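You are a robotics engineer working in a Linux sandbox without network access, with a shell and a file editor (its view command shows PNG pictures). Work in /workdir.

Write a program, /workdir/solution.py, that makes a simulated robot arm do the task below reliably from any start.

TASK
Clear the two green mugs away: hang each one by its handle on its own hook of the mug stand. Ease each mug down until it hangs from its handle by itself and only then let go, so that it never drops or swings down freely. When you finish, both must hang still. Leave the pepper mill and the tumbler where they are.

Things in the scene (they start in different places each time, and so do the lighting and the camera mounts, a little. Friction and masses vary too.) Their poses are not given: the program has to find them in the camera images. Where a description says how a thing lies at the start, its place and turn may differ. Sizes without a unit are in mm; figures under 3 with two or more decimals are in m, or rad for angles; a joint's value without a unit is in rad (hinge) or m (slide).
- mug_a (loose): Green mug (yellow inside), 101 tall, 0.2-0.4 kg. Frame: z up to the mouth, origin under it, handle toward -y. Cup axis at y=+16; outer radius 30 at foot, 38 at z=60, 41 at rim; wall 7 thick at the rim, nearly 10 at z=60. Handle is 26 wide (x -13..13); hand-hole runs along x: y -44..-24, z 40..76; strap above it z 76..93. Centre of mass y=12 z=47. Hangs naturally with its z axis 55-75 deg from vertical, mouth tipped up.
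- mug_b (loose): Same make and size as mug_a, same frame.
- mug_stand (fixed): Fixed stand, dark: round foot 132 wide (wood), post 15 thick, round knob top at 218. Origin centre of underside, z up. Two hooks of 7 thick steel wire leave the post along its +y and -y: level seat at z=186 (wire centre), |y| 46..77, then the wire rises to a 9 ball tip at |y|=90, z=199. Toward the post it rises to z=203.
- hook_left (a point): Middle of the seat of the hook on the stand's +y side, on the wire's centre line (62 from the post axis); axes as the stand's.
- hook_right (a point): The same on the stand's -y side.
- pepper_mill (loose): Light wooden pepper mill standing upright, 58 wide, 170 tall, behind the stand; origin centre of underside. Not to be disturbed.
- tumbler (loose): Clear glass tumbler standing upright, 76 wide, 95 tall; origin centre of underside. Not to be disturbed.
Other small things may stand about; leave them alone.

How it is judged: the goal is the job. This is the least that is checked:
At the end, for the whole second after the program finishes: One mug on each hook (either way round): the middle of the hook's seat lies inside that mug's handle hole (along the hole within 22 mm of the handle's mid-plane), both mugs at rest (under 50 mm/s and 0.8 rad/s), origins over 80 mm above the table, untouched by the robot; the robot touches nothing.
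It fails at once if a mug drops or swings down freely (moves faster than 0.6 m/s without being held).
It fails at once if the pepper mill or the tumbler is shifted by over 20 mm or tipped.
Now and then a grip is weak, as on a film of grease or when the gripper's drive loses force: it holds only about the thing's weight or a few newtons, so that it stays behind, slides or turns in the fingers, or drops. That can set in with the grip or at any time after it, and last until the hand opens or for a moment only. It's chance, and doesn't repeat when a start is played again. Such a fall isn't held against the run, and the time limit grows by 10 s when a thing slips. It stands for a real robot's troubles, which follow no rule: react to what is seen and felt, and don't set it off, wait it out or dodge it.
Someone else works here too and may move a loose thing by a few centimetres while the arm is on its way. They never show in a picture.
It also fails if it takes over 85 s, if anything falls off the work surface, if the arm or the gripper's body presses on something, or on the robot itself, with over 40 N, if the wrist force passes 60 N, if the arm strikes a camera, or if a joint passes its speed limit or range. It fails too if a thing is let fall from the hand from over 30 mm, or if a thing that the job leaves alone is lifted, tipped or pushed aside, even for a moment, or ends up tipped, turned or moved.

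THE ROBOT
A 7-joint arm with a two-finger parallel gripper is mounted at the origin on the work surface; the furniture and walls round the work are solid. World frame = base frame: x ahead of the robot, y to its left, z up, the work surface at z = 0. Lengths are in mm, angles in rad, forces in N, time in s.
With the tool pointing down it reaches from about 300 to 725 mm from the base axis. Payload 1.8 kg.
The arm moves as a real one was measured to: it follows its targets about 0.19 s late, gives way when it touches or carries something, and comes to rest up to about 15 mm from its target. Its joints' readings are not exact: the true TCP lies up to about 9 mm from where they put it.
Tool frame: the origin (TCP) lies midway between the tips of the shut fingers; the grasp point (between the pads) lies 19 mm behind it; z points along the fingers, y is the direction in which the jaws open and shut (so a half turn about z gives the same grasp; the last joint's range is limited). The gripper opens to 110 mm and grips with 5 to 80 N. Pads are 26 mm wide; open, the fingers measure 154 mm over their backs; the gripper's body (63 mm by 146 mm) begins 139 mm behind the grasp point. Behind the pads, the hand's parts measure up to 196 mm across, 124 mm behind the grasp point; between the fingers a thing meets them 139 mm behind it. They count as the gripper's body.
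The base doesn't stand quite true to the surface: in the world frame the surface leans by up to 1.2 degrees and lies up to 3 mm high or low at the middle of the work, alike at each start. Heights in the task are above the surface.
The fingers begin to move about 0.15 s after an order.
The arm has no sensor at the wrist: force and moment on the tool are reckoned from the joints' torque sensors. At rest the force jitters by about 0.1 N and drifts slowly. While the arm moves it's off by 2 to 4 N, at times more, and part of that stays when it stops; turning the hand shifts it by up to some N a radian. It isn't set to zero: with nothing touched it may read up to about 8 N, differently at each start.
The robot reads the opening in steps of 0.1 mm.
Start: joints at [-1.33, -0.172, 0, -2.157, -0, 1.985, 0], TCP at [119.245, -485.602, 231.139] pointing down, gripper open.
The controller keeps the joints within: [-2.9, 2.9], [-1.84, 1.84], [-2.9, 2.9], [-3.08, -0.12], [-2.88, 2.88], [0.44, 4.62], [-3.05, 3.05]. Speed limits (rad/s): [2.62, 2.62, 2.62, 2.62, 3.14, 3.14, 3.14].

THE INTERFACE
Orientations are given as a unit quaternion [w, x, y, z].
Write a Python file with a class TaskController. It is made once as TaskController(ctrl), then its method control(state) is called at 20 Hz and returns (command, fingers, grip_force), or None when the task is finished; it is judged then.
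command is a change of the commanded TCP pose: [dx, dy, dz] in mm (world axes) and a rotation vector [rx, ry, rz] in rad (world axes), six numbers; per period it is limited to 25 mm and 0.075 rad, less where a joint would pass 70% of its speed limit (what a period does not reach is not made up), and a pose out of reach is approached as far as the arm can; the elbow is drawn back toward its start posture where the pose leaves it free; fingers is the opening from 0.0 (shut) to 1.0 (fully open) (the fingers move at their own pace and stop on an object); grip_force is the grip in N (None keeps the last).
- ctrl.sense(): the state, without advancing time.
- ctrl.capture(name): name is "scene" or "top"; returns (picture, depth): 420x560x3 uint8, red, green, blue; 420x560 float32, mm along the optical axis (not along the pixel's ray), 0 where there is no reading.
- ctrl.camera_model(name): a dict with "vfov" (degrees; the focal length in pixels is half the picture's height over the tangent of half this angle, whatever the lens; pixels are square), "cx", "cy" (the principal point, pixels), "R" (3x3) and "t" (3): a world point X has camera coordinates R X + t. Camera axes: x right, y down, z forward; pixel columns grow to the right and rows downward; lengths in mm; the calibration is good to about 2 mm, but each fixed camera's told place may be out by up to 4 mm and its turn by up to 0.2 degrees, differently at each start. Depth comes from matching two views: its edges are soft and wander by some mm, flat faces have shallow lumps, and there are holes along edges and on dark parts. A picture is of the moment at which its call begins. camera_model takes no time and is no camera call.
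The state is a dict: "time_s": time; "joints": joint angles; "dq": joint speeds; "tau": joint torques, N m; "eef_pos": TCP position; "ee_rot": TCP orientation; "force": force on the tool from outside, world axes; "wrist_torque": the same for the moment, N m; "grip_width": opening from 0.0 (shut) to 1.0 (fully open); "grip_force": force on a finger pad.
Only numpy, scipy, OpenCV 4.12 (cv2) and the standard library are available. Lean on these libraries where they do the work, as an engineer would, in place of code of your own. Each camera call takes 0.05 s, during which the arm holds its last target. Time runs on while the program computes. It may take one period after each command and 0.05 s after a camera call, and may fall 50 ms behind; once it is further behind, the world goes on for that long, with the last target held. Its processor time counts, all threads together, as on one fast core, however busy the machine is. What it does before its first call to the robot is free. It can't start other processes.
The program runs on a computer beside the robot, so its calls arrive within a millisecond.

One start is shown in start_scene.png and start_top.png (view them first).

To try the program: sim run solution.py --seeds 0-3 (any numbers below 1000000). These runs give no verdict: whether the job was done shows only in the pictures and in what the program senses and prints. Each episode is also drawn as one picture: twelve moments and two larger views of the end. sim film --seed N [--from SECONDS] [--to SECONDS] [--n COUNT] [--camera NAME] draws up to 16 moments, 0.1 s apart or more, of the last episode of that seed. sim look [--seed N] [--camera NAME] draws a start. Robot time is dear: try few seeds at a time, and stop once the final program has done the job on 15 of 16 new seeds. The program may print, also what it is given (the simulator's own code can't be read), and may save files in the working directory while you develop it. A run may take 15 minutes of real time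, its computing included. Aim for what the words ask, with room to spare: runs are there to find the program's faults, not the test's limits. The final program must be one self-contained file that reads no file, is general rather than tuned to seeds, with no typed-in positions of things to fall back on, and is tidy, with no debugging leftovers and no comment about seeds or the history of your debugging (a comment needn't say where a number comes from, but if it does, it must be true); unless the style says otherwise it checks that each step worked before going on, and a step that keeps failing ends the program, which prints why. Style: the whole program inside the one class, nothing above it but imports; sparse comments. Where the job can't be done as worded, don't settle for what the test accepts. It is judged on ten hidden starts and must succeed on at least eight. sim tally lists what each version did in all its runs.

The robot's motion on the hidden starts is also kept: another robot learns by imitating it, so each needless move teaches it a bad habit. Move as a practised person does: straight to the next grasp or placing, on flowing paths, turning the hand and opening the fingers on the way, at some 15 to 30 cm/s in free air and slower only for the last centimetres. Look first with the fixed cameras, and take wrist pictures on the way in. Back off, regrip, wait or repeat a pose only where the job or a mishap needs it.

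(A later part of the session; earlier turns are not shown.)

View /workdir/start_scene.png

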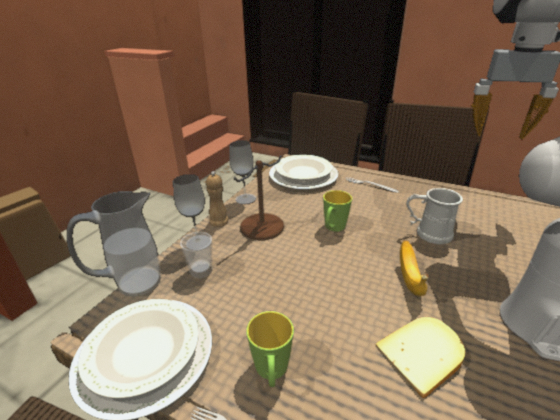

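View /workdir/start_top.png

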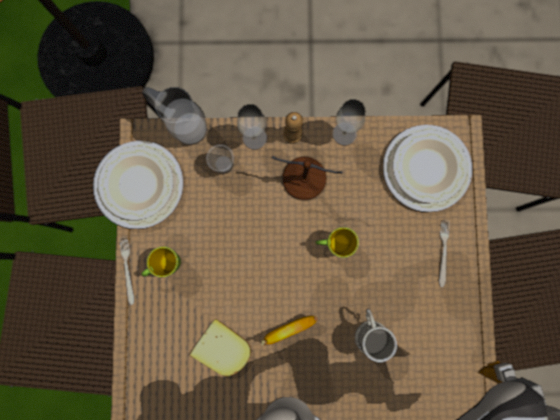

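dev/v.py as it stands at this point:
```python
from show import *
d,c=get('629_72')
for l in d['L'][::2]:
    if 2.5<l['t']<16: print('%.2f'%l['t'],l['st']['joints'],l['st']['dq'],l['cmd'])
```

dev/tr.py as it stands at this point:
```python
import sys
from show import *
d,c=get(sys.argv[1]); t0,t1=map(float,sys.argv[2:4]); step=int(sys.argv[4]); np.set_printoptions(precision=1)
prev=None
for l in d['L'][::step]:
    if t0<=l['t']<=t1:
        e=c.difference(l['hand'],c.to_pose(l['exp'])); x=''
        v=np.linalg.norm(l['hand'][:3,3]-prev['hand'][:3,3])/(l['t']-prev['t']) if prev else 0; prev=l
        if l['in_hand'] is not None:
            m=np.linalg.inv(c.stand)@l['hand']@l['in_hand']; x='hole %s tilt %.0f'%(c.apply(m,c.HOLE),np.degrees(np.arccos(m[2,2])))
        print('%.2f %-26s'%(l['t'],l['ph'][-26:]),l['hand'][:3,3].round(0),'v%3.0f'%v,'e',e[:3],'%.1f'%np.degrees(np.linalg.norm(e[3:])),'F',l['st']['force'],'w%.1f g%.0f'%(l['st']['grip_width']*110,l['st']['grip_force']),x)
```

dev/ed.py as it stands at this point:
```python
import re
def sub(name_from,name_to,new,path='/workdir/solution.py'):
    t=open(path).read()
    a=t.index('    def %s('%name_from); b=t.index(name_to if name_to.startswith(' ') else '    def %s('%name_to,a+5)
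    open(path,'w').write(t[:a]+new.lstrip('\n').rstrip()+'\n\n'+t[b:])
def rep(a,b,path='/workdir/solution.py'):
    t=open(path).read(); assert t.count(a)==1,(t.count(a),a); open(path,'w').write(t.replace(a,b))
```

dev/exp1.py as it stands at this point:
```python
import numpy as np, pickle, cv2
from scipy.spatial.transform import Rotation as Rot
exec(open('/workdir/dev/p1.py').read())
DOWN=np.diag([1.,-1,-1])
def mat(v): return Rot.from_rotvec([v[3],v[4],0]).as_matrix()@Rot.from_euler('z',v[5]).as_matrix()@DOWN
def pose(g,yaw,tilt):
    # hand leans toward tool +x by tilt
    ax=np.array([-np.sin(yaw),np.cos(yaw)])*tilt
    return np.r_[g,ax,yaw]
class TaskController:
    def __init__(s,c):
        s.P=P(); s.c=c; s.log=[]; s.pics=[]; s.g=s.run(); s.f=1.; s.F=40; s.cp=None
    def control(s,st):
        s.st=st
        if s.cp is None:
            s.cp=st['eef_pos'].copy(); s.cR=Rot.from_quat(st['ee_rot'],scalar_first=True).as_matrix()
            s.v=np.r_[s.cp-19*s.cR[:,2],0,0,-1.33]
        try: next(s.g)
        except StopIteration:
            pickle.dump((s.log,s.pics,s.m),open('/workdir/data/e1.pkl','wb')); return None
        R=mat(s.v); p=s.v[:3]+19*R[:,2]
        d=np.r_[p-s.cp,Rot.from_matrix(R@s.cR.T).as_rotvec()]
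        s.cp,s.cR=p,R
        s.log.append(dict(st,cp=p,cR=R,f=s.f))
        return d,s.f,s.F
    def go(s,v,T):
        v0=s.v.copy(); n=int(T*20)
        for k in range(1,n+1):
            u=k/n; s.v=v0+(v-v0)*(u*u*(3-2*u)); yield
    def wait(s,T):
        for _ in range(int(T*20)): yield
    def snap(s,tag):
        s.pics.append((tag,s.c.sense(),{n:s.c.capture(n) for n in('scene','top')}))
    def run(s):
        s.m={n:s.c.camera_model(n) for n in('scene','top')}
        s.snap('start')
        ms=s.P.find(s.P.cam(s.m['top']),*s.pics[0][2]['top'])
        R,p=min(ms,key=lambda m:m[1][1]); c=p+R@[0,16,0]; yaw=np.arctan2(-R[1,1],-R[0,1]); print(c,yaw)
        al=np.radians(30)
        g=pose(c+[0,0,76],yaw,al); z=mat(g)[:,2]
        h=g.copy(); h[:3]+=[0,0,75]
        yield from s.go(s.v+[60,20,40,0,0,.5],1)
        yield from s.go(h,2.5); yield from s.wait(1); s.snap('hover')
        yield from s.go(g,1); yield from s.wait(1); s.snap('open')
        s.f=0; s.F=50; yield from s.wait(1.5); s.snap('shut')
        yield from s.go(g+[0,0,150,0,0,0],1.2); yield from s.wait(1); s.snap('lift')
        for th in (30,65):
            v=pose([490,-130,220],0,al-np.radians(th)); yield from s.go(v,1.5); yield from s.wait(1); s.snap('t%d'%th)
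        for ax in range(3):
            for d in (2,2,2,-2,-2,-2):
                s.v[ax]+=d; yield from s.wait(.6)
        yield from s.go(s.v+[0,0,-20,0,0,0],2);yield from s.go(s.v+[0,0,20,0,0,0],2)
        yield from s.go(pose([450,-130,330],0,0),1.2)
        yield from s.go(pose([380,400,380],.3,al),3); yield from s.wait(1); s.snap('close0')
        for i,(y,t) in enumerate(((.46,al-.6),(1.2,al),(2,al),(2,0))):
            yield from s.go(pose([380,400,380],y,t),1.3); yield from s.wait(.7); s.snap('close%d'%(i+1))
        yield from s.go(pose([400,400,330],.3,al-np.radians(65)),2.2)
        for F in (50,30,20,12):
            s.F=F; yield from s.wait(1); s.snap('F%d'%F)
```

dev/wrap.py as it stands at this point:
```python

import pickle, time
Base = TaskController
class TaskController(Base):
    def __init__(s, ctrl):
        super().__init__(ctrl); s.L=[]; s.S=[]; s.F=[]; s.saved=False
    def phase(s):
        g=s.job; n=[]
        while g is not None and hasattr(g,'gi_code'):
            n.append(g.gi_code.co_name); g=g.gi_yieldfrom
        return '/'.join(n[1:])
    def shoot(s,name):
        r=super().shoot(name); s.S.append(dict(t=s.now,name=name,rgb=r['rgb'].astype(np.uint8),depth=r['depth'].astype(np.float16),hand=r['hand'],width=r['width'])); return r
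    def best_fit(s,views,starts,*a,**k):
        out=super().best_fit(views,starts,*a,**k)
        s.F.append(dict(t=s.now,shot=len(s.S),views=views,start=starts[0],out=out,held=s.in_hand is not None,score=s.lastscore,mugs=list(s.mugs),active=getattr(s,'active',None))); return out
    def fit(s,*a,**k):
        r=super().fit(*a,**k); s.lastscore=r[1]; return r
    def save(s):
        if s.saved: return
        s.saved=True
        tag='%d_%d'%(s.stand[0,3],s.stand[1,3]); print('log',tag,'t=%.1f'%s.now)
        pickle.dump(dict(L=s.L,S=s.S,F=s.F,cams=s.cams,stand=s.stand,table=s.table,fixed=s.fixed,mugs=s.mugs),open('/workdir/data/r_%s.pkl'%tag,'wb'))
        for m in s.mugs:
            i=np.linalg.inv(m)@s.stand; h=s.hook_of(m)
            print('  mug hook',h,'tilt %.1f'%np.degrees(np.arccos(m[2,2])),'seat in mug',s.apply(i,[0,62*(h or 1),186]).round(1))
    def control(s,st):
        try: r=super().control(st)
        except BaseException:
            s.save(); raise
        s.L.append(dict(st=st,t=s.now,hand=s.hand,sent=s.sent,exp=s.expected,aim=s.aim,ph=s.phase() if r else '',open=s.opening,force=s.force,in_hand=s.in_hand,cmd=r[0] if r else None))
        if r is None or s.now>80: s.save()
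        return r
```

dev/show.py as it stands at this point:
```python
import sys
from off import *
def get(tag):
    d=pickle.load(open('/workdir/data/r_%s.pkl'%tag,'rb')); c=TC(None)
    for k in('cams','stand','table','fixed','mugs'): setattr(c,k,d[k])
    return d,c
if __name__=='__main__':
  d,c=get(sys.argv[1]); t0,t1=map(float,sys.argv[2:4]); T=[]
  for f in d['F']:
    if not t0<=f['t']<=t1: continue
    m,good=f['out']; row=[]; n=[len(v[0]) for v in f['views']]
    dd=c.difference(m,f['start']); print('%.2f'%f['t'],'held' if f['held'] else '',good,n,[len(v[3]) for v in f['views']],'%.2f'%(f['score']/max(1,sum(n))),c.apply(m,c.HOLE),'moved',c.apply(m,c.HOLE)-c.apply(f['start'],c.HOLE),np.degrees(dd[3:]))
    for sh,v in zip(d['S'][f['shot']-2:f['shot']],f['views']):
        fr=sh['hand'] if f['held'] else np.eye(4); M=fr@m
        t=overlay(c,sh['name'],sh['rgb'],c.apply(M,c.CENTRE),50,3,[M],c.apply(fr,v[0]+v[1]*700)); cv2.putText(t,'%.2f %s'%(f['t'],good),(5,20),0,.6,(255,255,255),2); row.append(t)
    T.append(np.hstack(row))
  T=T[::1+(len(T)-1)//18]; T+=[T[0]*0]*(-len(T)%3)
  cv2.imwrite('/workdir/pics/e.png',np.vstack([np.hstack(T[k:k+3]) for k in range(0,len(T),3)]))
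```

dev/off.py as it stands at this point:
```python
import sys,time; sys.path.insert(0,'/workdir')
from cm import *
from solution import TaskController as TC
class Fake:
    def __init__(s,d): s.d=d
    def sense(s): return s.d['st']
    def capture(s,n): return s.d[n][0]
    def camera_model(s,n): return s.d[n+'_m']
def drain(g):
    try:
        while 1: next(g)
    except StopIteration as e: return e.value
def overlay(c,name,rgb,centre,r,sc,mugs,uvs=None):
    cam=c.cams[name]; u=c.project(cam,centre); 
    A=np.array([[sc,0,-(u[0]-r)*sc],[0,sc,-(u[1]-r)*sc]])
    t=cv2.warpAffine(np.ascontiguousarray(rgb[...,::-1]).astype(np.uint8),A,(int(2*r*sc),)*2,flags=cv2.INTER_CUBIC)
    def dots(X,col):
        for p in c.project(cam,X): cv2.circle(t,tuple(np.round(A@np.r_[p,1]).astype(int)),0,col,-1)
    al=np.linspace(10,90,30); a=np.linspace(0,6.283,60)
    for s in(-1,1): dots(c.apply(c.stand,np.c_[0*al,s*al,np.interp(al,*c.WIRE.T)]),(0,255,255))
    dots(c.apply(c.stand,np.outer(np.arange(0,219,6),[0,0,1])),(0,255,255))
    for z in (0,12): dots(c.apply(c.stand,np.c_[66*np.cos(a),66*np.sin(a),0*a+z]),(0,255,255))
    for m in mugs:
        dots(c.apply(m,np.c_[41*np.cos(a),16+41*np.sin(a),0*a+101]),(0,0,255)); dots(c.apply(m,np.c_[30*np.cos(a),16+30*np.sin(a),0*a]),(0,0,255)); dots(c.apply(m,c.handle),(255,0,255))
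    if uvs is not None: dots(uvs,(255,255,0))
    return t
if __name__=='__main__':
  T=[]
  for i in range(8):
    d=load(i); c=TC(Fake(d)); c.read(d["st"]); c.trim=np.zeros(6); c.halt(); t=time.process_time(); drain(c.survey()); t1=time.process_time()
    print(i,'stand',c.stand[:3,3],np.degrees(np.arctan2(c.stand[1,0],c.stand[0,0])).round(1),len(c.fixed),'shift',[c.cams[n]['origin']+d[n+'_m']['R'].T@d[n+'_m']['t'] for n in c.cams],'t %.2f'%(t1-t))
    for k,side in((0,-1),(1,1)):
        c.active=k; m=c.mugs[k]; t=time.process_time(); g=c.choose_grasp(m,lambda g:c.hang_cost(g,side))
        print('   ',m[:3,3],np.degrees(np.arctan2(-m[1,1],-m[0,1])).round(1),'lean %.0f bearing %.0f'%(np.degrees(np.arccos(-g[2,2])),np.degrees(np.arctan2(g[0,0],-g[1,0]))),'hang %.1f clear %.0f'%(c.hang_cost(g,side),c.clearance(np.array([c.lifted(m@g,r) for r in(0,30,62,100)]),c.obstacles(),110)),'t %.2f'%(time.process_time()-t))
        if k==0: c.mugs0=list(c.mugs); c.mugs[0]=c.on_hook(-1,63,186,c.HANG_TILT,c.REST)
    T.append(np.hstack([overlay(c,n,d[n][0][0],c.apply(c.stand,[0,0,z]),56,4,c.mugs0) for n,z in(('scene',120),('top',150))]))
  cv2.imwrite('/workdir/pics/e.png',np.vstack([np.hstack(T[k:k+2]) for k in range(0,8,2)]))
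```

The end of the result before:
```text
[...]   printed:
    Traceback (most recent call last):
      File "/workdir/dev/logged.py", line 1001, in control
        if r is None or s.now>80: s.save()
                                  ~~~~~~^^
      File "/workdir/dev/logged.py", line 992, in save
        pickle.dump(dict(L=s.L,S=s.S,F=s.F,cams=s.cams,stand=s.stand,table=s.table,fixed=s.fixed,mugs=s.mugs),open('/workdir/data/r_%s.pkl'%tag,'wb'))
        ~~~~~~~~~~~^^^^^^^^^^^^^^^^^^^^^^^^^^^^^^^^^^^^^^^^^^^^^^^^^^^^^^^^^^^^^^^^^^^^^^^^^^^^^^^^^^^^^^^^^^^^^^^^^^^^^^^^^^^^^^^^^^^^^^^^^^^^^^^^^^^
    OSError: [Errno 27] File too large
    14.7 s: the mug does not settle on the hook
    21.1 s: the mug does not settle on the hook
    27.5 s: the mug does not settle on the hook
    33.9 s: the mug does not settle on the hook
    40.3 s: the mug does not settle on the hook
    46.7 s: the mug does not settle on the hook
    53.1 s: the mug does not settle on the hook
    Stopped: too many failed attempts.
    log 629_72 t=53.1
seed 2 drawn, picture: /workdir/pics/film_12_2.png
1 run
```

```bash
cd /workdir; ls -la data/r_629_72.pkl; wc -l solution.py; sim film --seed 2 --from 6 --to 15 --n 12 --camera scene
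```

View /workdir/pics/film_12_2.png

```text
-rw-r--r-- 1 agent agent 67108864 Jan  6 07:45 data/r_629_72.pkl
969 solution.py
picture: /workdir/pics/part_0_2.png
```

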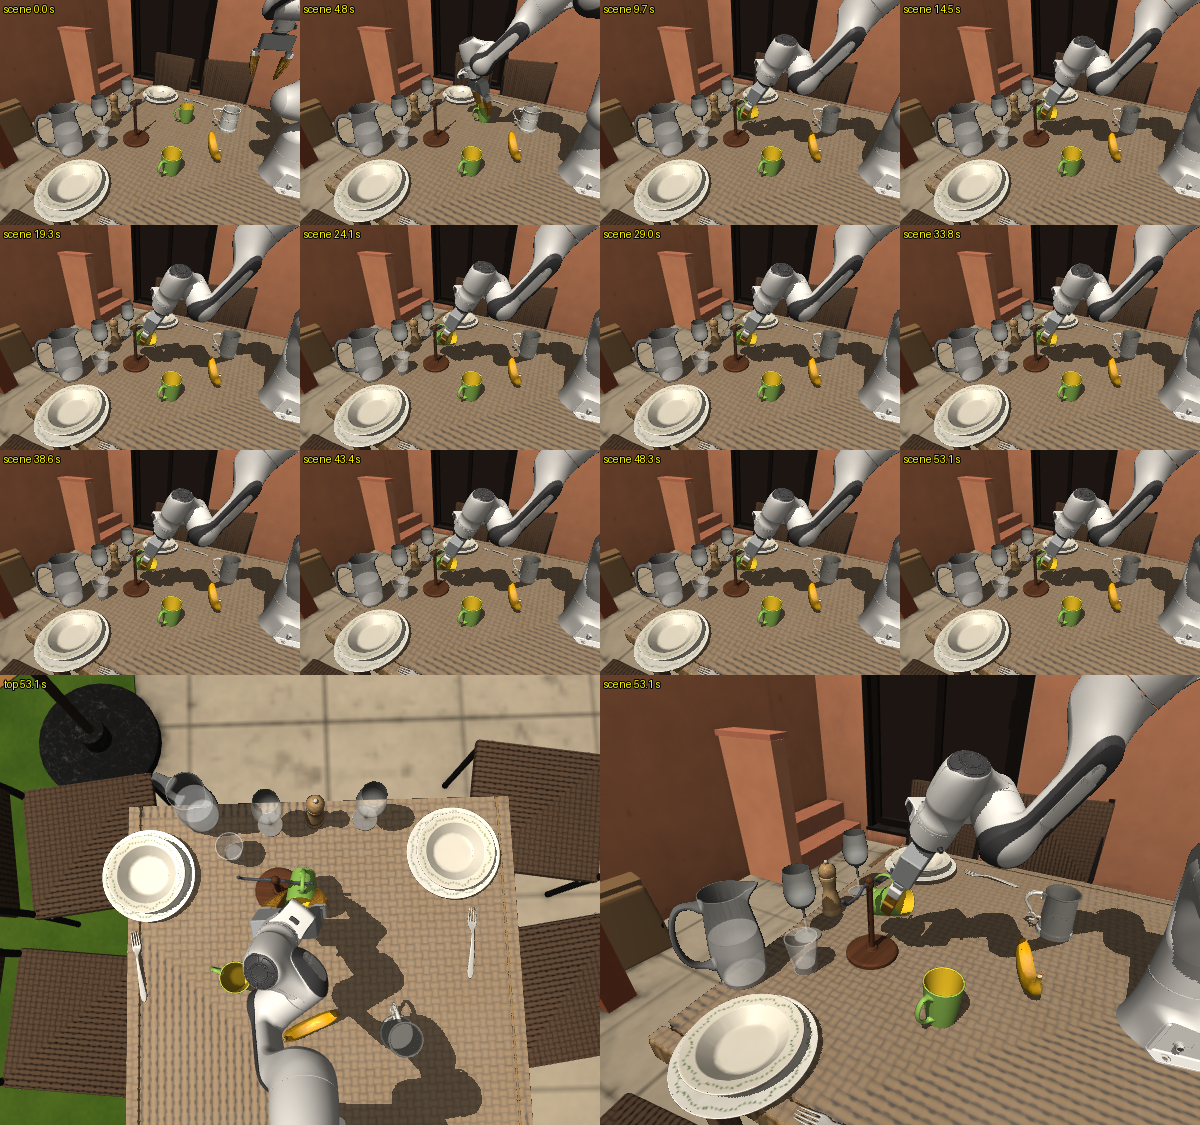

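```bash
cd /workdir; grep -n "    def " solution.py | awk '{print $3}' | cut -d'(' -f1 | sort | uniq -d; cat > dev/v.py <<'E'
from show import *
u=pickle._Unpickler(open('/workdir/data/r_629_72.pkl','rb'))
try: u.load()
except Exception as e: print(type(e))
allst=[x for st in u.metastack+[u.stack] for x in st]
L=[x for x in allst if isinstance(x,list) and len(x)>500][0]
S=[x for x in allst if isinstance(x,dict) and 'rgb' in x]
d=pickle.load(open('/workdir/data/r_a2.pkl','rb')); d['L']=L; d['S']=S; d['F']=[]; print(len(S),S[-1]['t'])
pickle.dump(d,open('/workdir/data/r_b2.pkl','wb'))
E
python3 dev/v.py; python3 dev/tr.py b2 1.5 12 3; python3 - <<'E'
import sys; sys.path.insert(0,'/workdir/dev')
from ed import *
w='/workdir/dev/wrap.py'
rep("rgb=r['rgb'].astype(np.uint8),depth=r['depth'].astype(np.float16)","rgb=cv2.imencode('.jpg',r['rgb'].astype(np.uint8),[1,97,cv2.IMWRITE_JPEG_SAMPLING_FACTOR,0x111111,cv2.IMWRITE_JPEG_OPTIMIZE,0])[1],depth=r['depth'][::1].astype(np.uint16)",w)
rep("        pickle.dump(dict(L=s.L,S=s.S,F=s.F,","        for k in range(0,len(s.S),60): pickle.dump(s.S[k:k+60],open('/workdir/data/p_%s_%d.pkl'%(tag,k),'wb'))\n        pickle.dump(dict(L=s.L,n=len(s.S),rods=s.rods,F=s.F,",w)
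rep("    return d,c\n","""    if 'n' in d:
        c.rods=d['rods']; d['S']=[x for k in range(0,d['n'],60) for x in pickle.load(open('/workdir/data/p_%s_%d.pkl'%(tag,k),'rb'))]
        for x in d['S']: x['rgb']=cv2.imdecode(x['rgb'],1)
    return d,c
""",'/workdir/dev/show.py')
E
```

```text
<class 'EOFError'>
56 13.1833
1.58 pick                       [ 307. -328.  211.] v  0 e [2.8 5.4 1.2] 0.4 F [-1.1 -0.5 -3.1] w109.9 g0 
1.73 pick                       [ 335. -302.  203.] v260 e [0.7 5.8 0.4] 0.4 F [-2.4  2.1 -4.5] w109.9 g0 
1.98 pick                       [ 383. -263.  192.] v252 e [ 2.8  5.6 -0.3] 0.8 F [-0.5  2.4 -4.7] w109.9 g0 
2.18 pick                       [ 409. -242.  186.] v169 e [-0.2  3.1 -0.4] 0.6 F [-1.9  0.6 -3.4] w109.9 g0 
2.43 pick                       [ 440. -216.  178.] v164 e [ 0.7  4.3 -0. ] 0.7 F [-1.1  0.7 -3.6] w109.9 g0 
2.63 pick                       [ 457. -204.  171.] v114 e [ 0.4  3.6 -1.2] 0.7 F [-0.6 -0.  -4.1] w109.9 g0 
2.88 pick                       [ 472. -199.  166.] v 65 e [ 1.9  2.6 -1.1] 0.8 F [-2.8  1.7 -4. ] w109.9 g0 
3.08 pick                       [ 475. -201.  160.] v 36 e [ 0.3  1.2 -0.7] 0.1 F [-1.3  0.4 -3.6] w109.9 g0 
3.33 pick                       [ 476. -204.  145.] v 62 e [ 0.3 -0.6  0.6] 0.4 F [-1.   0.9 -2.8] w109.9 g0 
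3.53 pick                       [ 475. -205.  127.] v 89 e [-0.4 -0.1 -0.9] 0.4 F [-1.3  0.  -3.1] w109.9 g0 
3.73 pick/settle/wait           [ 475. -205.  111.] v 79 e [-0.6 -0.2 -0.4] 0.4 F [-2.1  1.3 -3.5] w109.9 g0 
3.88 pick/settle/wait           [ 475. -206.  100.] v 79 e [-0.2 -0.8  0.7] 0.2 F [-1.3  1.4 -2.5] w109.9 g0 
4.03 pick/settle/wait           [ 475. -206.   86.] v 91 e [-0.9 -0.8 -0.4] 0.2 F [-0.5  0.3 -4.4] w109.9 g0 
4.18 pick                       [ 474. -206.   77.] v 60 e [-1.2 -0.4 -1.4] 0.3 F [-2.4  0.5 -2.6] w109.9 g0 
4.33 pick                       [ 475. -207.   75.] v 12 e [-0.7 -0.6 -0.3] 0.3 F [-0.7  1.3 -2.1] w105.7 g0 
4.48 pick/wait                  [ 477. -208.   75.] v 12 e [ 1.  -1.3 -0.4] 0.2 F [ 0.   1.9 -1.9] w86.0 g0 
4.63 pick/wait                  [ 477. -208.   75.] v  3 e [ 1.1 -1.8 -1.1] 0.4 F [-0.5  2.7 -0.6] w76.5 g59 
4.78 hang/line_up               [ 477. -208.   75.] v  0 e [ 1.1 -1.8 -1.5] 0.5 F [-0.4  2.8 -1.4] w76.5 g59 hole [ -84.1 -260.1   60.5] tilt 0
4.93 hang/line_up               [ 477. -207.   75.] v  8 e [ 0.9 -0.5 -3. ] 0.3 F [-1.   1.6 -5.9] w76.5 g59 hole [ -84.  -259.1   60.9] tilt 1
5.08 hang/line_up               [ 476. -205.   79.] v 28 e [ 0.2  1.3 -6.1] 0.4 F [-0.9  1.2 -9. ] w76.5 g59 hole [ -84.1 -257.1   64.8] tilt 1
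5.23 hang/line_up               [ 483. -201.   93.] v106 e [ 2.7  1.1 -5.1] 0.5 F [-2.7 -0.  -8.3] w76.5 g59 hole [ -77.4 -253.    80.1] tilt 2
5.48 hang/line_up               [ 505. -174.  124.] v186 e [8.7 4.  1. ] 0.5 F [-1.8  1.  -6.3] w76.5 g59 hole [ -62.8 -219.3  117.4] tilt 9
5.63 hang/line_up               [ 513. -155.  133.] v152 e [ 5.3  4.1 -0.9] 0.5 F [-2.5  0.2 -7.2] w76.5 g59 hole [ -52.4 -202.1  130.3] tilt 14
5.78 hang/line_up               [ 530. -134.  141.] v186 e [ 7.2  2.3 -3.4] 0.4 F [-1.7  1.3 -6.2] w76.5 g59 hole [ -33.6 -184.4  144.8] tilt 22
5.98 hang/line_up               [ 553. -101.  158.] v218 e [ 7.9  4.5 -1.3] 0.6 F [-0.7  0.5 -7.1] w76.5 g59 hole [ -11.3 -156.4  171.6] tilt 32
6.23 hang/line_up               [560. -78. 169.] v106 e [-2.6  1.2 -1.8] 1.5 F [-1.7  1.4 -7.5] w76.5 g59 hole [ -13.6 -142.5  187.5] tilt 38
6.43 hang/line_up               [566. -65. 170.] v 71 e [-3.5  0.4 -3.1] 1.2 F [-1.6  0.5 -6.9] w76.5 g59 hole [  -7.4 -137.7  188. ] tilt 38
6.68 hang/line_up               [572. -53. 174.] v 56 e [-2.1  1.2 -0.7] 0.5 F [-2.1  1.1 -6.5] w76.5 g59 hole [  -2.4 -126.6  191.6] tilt 38
6.88 hang/thread                [575. -48. 174.] v 26 e [-1.6 -0.1 -0.6] 0.4 F [ 0.   1.  -6.5] w76.5 g59 hole [  -0.4 -122.8  193. ] tilt 39
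7.03 hang/thread                [576. -45. 174.] v 24 e [-0.7  0.1 -1.3] 0.4 F [-1.8 -0.2 -5.9] w76.5 g59 hole [   0.6 -120.   193.3] tilt 40
7.18 hang/thread                [577. -40. 174.] v 34 e [ 0.2  1.2 -1.8] 0.3 F [-2.4  0.6 -5.5] w76.5 g59 hole [   0.8 -115.3  193.8] tilt 41
7.33 hang/thread                [577. -34. 174.] v 36 e [-0.7  1.  -1.8] 0.4 F [-2.   0.7 -7.4] w76.5 g59 hole [  -0.5 -110.2  194.2] tilt 41
7.48 hang/thread                [577. -28. 175.] v 45 e [-0.7  0.1 -0.7] 0.3 F [-2.1  0.9 -7.3] w76.5 g59 hole [  -0.7 -103.6  195.3] tilt 41
7.63 hang/thread                [578. -20. 175.] v 52 e [-1.1 -0.5  0.1] 0.1 F [-1.7  0.  -7.1] w76.5 g59 hole [ -1.1 -95.8 195.2] tilt 42
7.78 hang/thread                [578. -13. 175.] v 49 e [-1.9 -1.4  1.1] 0.2 F [-1.6  0.8 -7. ] w76.5 g59 hole [ -1.8 -88.4 194.8] tilt 42
7.93 hang/thread                [578.  -5. 172.] v 53 e [-2.7 -1.6  0.5] 0.2 F [-1.2 -0.6 -6.2] w76.5 g59 hole [ -2.5 -81.  192. ] tilt 42
8.08 hang/thread                [580.   1. 169.] v 50 e [-1.4 -1.5  0.2] 0.2 F [-1.1  1.4 -5. ] w76.5 g59 hole [ -0.9 -74.5 188.5] tilt 42
8.23 hang/thread                [583.   5. 165.] v 41 e [ 0.1 -2.   0.2] 0.2 F [-2.   0.7 -5.8] w76.5 g59 hole [  1.1 -70.4 184.5] tilt 42
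8.38 hang/thread                [583.   8. 159.] v 42 e [-0.  -1.7 -0.6] 0.1 F [-0.8  0.7 -5.7] w76.5 g59 hole [  1.6 -67.1 179.1] tilt 42
8.58 ok_in_hand/shoot_both/wait [584.  13. 155.] v 31 e [-0.   0.4 -1. ] 0.1 F [-1.1 -0.  -7.5] w76.5 g59 hole [  2.  -62.9 174.5] tilt 41
8.83 ok_in_hand/shoot_both/wait [586.  14. 156.] v  8 e [1.2 1.  0.7] 0.1 F [-1.5 -0.3 -6.7] w78.5 g7 hole [  3.4 -63.7 175.5] tilt 43
9.03 hang/ease_down/wait        [586.  13. 156.] v  3 e [0.7 0.7 1.1] 0.2 F [-1.5  0.3 -6.5] w78.5 g7 hole [  3.5 -64.2 170.8] tilt 39
9.28 hang/ease_down/wait        [587.  13. 154.] v  9 e [-0.7  0.7  1.6] 0.3 F [-2.5 -0.  -5.9] w78.5 g7 hole [  4.7 -64.6 170.5] tilt 40
9.48 ok_in_hand/shoot_both/wait [590.  12. 150.] v 26 e [-1.3  0.7  1. ] 0.4 F [-4.4  0.7 -3.9] w78.4 g7 hole [  8.  -64.7 166.7] tilt 40
9.73 ok_in_hand/shoot_both/wait [595.  12. 145.] v 28 e [-2.1  0.7  0.2] 0.1 F [-3.7  1.5 -3.7] w78.3 g7 hole [ 10.6 -62.3 167.9] tilt 44
9.93 hang/ease_down/wait        [599.  11. 141.] v 26 e [-1.1  0.5 -0. ] 0.2 F [-6.8  3.  -6.9] w77.0 g7 hole [ 11.6 -63.2 173.4] tilt 51
10.18 hang/ease_down/wait        [602.   9. 138.] v 20 e [-0.1 -0.9 -0.5] 0.4 F [-3.   1.5 -5.8] w77.0 g7 hole [ 12.4 -64.2 171.1] tilt 57
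10.38 ok_in_hand/shoot_both/wait [604.   8. 137.] v 10 e [ 0.1 -1.   0.2] 0.3 F [-3.7  1.8 -5. ] w76.9 g7 hole [ 13.7 -64.4 170. ] tilt 57
10.63 ok_in_hand/shoot_both/wait [604.   7. 137.] v  5 e [ 0.2 -0.8  0.6] 0.3 F [-4.   0.3 -5.1] w76.9 g7 hole [ 12.2 -66.  171.5] tilt 62
10.83 hang/ease_down/wait        [604.   7. 136.] v  3 e [ 0.1 -0.6 -0.2] 0.2 F [-3.6 -0.1 -4.8] w76.9 g7 hole [ 11.4 -66.7 171.3] tilt 63
11.08 hang/ease_down/wait        [603.   8. 137.] v  6 e [ 0.1  0.6 -0.8] 0.2 F [-3.  -1.3 -5.5] w76.9 g7 hole [ 10.8 -62.3 171.4] tilt 63
11.28 ok_in_hand/shoot_both/wait [603.  10. 137.] v  8 e [ 0.2  1.6 -1. ] 0.2 F [-3.1  0.5 -4.3] w76.9 g7 hole [ 10.3 -60.4 171.7] tilt 63
11.53 ok_in_hand/shoot_both/wait [603.  10. 137.] v  0 e [ 0.3  1.1 -1.3] 0.3 F [-3.3  0.4 -4.8] w76.9 g7 hole [ 10.1 -62.  171.4] tilt 63
11.73 hang/ease_down/wait        [603.  10. 137.] v  1 e [ 0.3  1.2 -1.6] 0.3 F [-3.1  0.8 -5.4] w76.9 g7 hole [ 10.1 -63.4 171.2] tilt 63
11.98 hang/ease_down/wait        [603.  10. 138.] v  1 e [ 0.2  1.1 -1.6] 0.2 F [-2.9  0.8 -5. ] w76.9 g7 hole [ 10.7 -63.6 171.3] tilt 62
```

```bash
cd /workdir; cat > dev/v.py <<'E'
from show import *
d,c=get('b2'); c.rods=np.vstack([c.fixed[:26],c.fixed[26:51]]); T=[]
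ts=np.array([l['t'] for l in d['L']])
for k in range(2,len(d['S']),2):
    sh=d['S'][k:k+2]
    if sh[0]['t']<5: continue
    l=d['L'][np.searchsorted(ts,sh[1]['t']+.01)]; ih=l['in_hand']
    shots=[dict(s,cam=c.cams[s['name']],rgb=s['rgb'].astype(np.float32),depth=s['depth'].astype(np.float32)) for s in sh]
    V=[c.view(s,c.apply(s['hand']@ih,c.CENTRE),115,(),s['hand']) for s in shots]
    m,sc=c.fit(V,ih,False); M=np.linalg.inv(c.stand)@sh[1]['hand']@m
    print('%.2f'%sh[1]['t'],[len(v[0]) for v in V],'%.2f'%(sc/sum(len(v[0]) for v in V)),'pinch',np.linalg.inv(m)[:3,3],'seat',c.apply(np.linalg.inv(M),[0,-62,186]),'tilt %.1f'%np.degrees(np.arccos(M[2,2])),'x-axis',M[:3,0],'depthres',[np.median(c.mug_distance(c.apply(np.linalg.inv(m),v[3]),1)).round(1) for v in V if len(v[3])])
    if any(abs(sh[1]['t']-t)<.16 for t in(6.8,8.6,12.2)):
        T.append(np.vstack([overlay(c,s['name'],s['rgb'],c.apply(s['hand']@m,c.CENTRE),37,8,[s['hand']@m],c.apply(s['hand'],v[0]+700*v[1])) for s,v in zip(sh,V)]))
cv2.imwrite('/workdir/pics/e.png',np.hstack(T[:3]))
E
sed -i 's/astype(int)),0,col,-1)/astype(int)),int(sc>5),col,-1)/' dev/off.py; python3 dev/v.py
```

View /workdir/pics/e.png

```text
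5.93 [122, 0] 0.86 pinch [-13.43  13.67  76.12] seat [ 98.19 -91.01  72.56] tilt 27.3 x-axis [-0.23  0.97 -0.1 ] depthres [np.float32(0.4)]
6.23 [75, 37] 0.75 pinch [-1.26  7.21 76.12] seat [ 85.55 -60.    55.77] tilt 35.3 x-axis [-0.12  0.99 -0.08] depthres [np.float32(6.4), np.float32(-2.5)]
6.53 [72, 42] 0.78 pinch [ 0.04  7.59 74.03] seat [ 73.33 -42.79  53.21] tilt 37.6 x-axis [-0.05  1.   -0.04] depthres [np.float32(6.4), np.float32(-2.3)]
6.83 [70, 45] 0.78 pinch [-0.14  7.98 73.34] seat [ 62.07 -33.49  52.13] tilt 39.2 x-axis [-0.02  1.   -0.03] depthres [np.float32(5.3), np.float32(1.2)]
8.68 [39, 53] 0.78 pinch [-0.18  8.18 74.04] seat [  2.29 -40.52  67.91] tilt 42.9 x-axis [ 0.07  1.   -0.01] depthres [np.float32(-0.4), np.float32(2.8)]
8.98 [30, 55] 0.82 pinch [-0.09  5.97 74.99] seat [  1.25 -41.5   72.22] tilt 39.0 x-axis [ 0.07  1.   -0.03] depthres [np.float32(-1.5), np.float32(3.6)]
9.28 [28, 55] 0.84 pinch [ 0.28  6.73 74.47] seat [  1.76 -40.78  72.37] tilt 40.0 x-axis [ 0.06  1.   -0.03] depthres [np.float32(0.1), np.float32(3.8)]
9.58 [31, 45] 0.80 pinch [-1.37  8.57 70.54] seat [ -1.65 -39.26  72.2 ] tilt 44.5 x-axis [ 0.06  1.   -0.07] depthres [np.float32(-0.4), np.float32(4.7)]
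9.88 [35, 39] 0.81 pinch [-2.8  11.05 67.96] seat [ -1.26 -37.57  71.83] tilt 51.7 x-axis [ 0.1   0.99 -0.04] depthres [np.float32(0.6), np.float32(3.0)]
10.18 [40, 40] 0.84 pinch [-3.47  8.74 69.71] seat [  1.49 -40.33  75.27] tilt 57.4 x-axis [0.09 1.   0.01] depthres [np.float32(-0.4), np.float32(2.2)]
10.48 [44, 39] 0.81 pinch [-2.68  8.19 70.44] seat [  4.83 -41.4   74.25] tilt 62.4 x-axis [0.07 1.   0.05] depthres [np.float32(0.8), np.float32(4.4)]
10.78 [43, 36] 0.87 pinch [-1.57  8.17 71.29] seat [  4.85 -41.84  75.41] tilt 62.7 x-axis [0.03 1.   0.04] depthres [np.float32(2.0), np.float32(3.5)]
11.08 [43, 58] 0.88 pinch [-2.35  7.86 71.35] seat [ -0.7  -42.63  74.29] tilt 63.1 x-axis [-0.    1.   -0.04] depthres [np.float32(2.3), np.float32(3.6)]
11.38 [43, 33] 0.89 pinch [-0.93  7.3  71.29] seat [  0.03 -42.91  73.77] tilt 62.8 x-axis [-0.    1.   -0.01] depthres [np.float32(-0.2), np.float32(4.0)]
11.68 [42, 34] 0.89 pinch [-0.88  7.07 71.31] seat [  0.85 -43.12  73.76] tilt 62.8 x-axis [0.01 1.   0.  ] depthres [np.float32(-1.1), np.float32(2.5)]
11.98 [42, 34] 0.90 pinch [-0.58  7.29 71.46] seat [  1.21 -42.54  74.36] tilt 62.4 x-axis [0.01 1.   0.01] depthres [np.float32(1.8), np.float32(4.2)]
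12.28 [43, 34] 0.90 pinch [ 0.55  6.96 71.96] seat [  2.11 -42.24  74.8 ] tilt 61.7 x-axis [ 0.01  1.   -0.  ] depthres [np.float32(0.4), np.float32(5.1)]
12.58 [42, 32] 0.91 pinch [-0.22  7.2  71.51] seat [  1.38 -41.31  74.16] tilt 61.7 x-axis [ 0.03  1.   -0.01] depthres [np.float32(1.6), np.float32(3.7)]
12.88 [43, 52] 0.90 pinch [ 0.29  6.91 71.76] seat [ -1.5  -40.97  74.32] tilt 61.6 x-axis [-0.    1.   -0.06] depthres [np.float32(0.3), np.float32(4.8)]
13.18 [44, 51] 0.90 pinch [-0.54  7.08 71.5 ] seat [ -3.18 -40.6   74.17] tilt 61.2 x-axis [ 0.01  1.   -0.08] depthres [np.float32(0.5), np.float32(6.0)]
```

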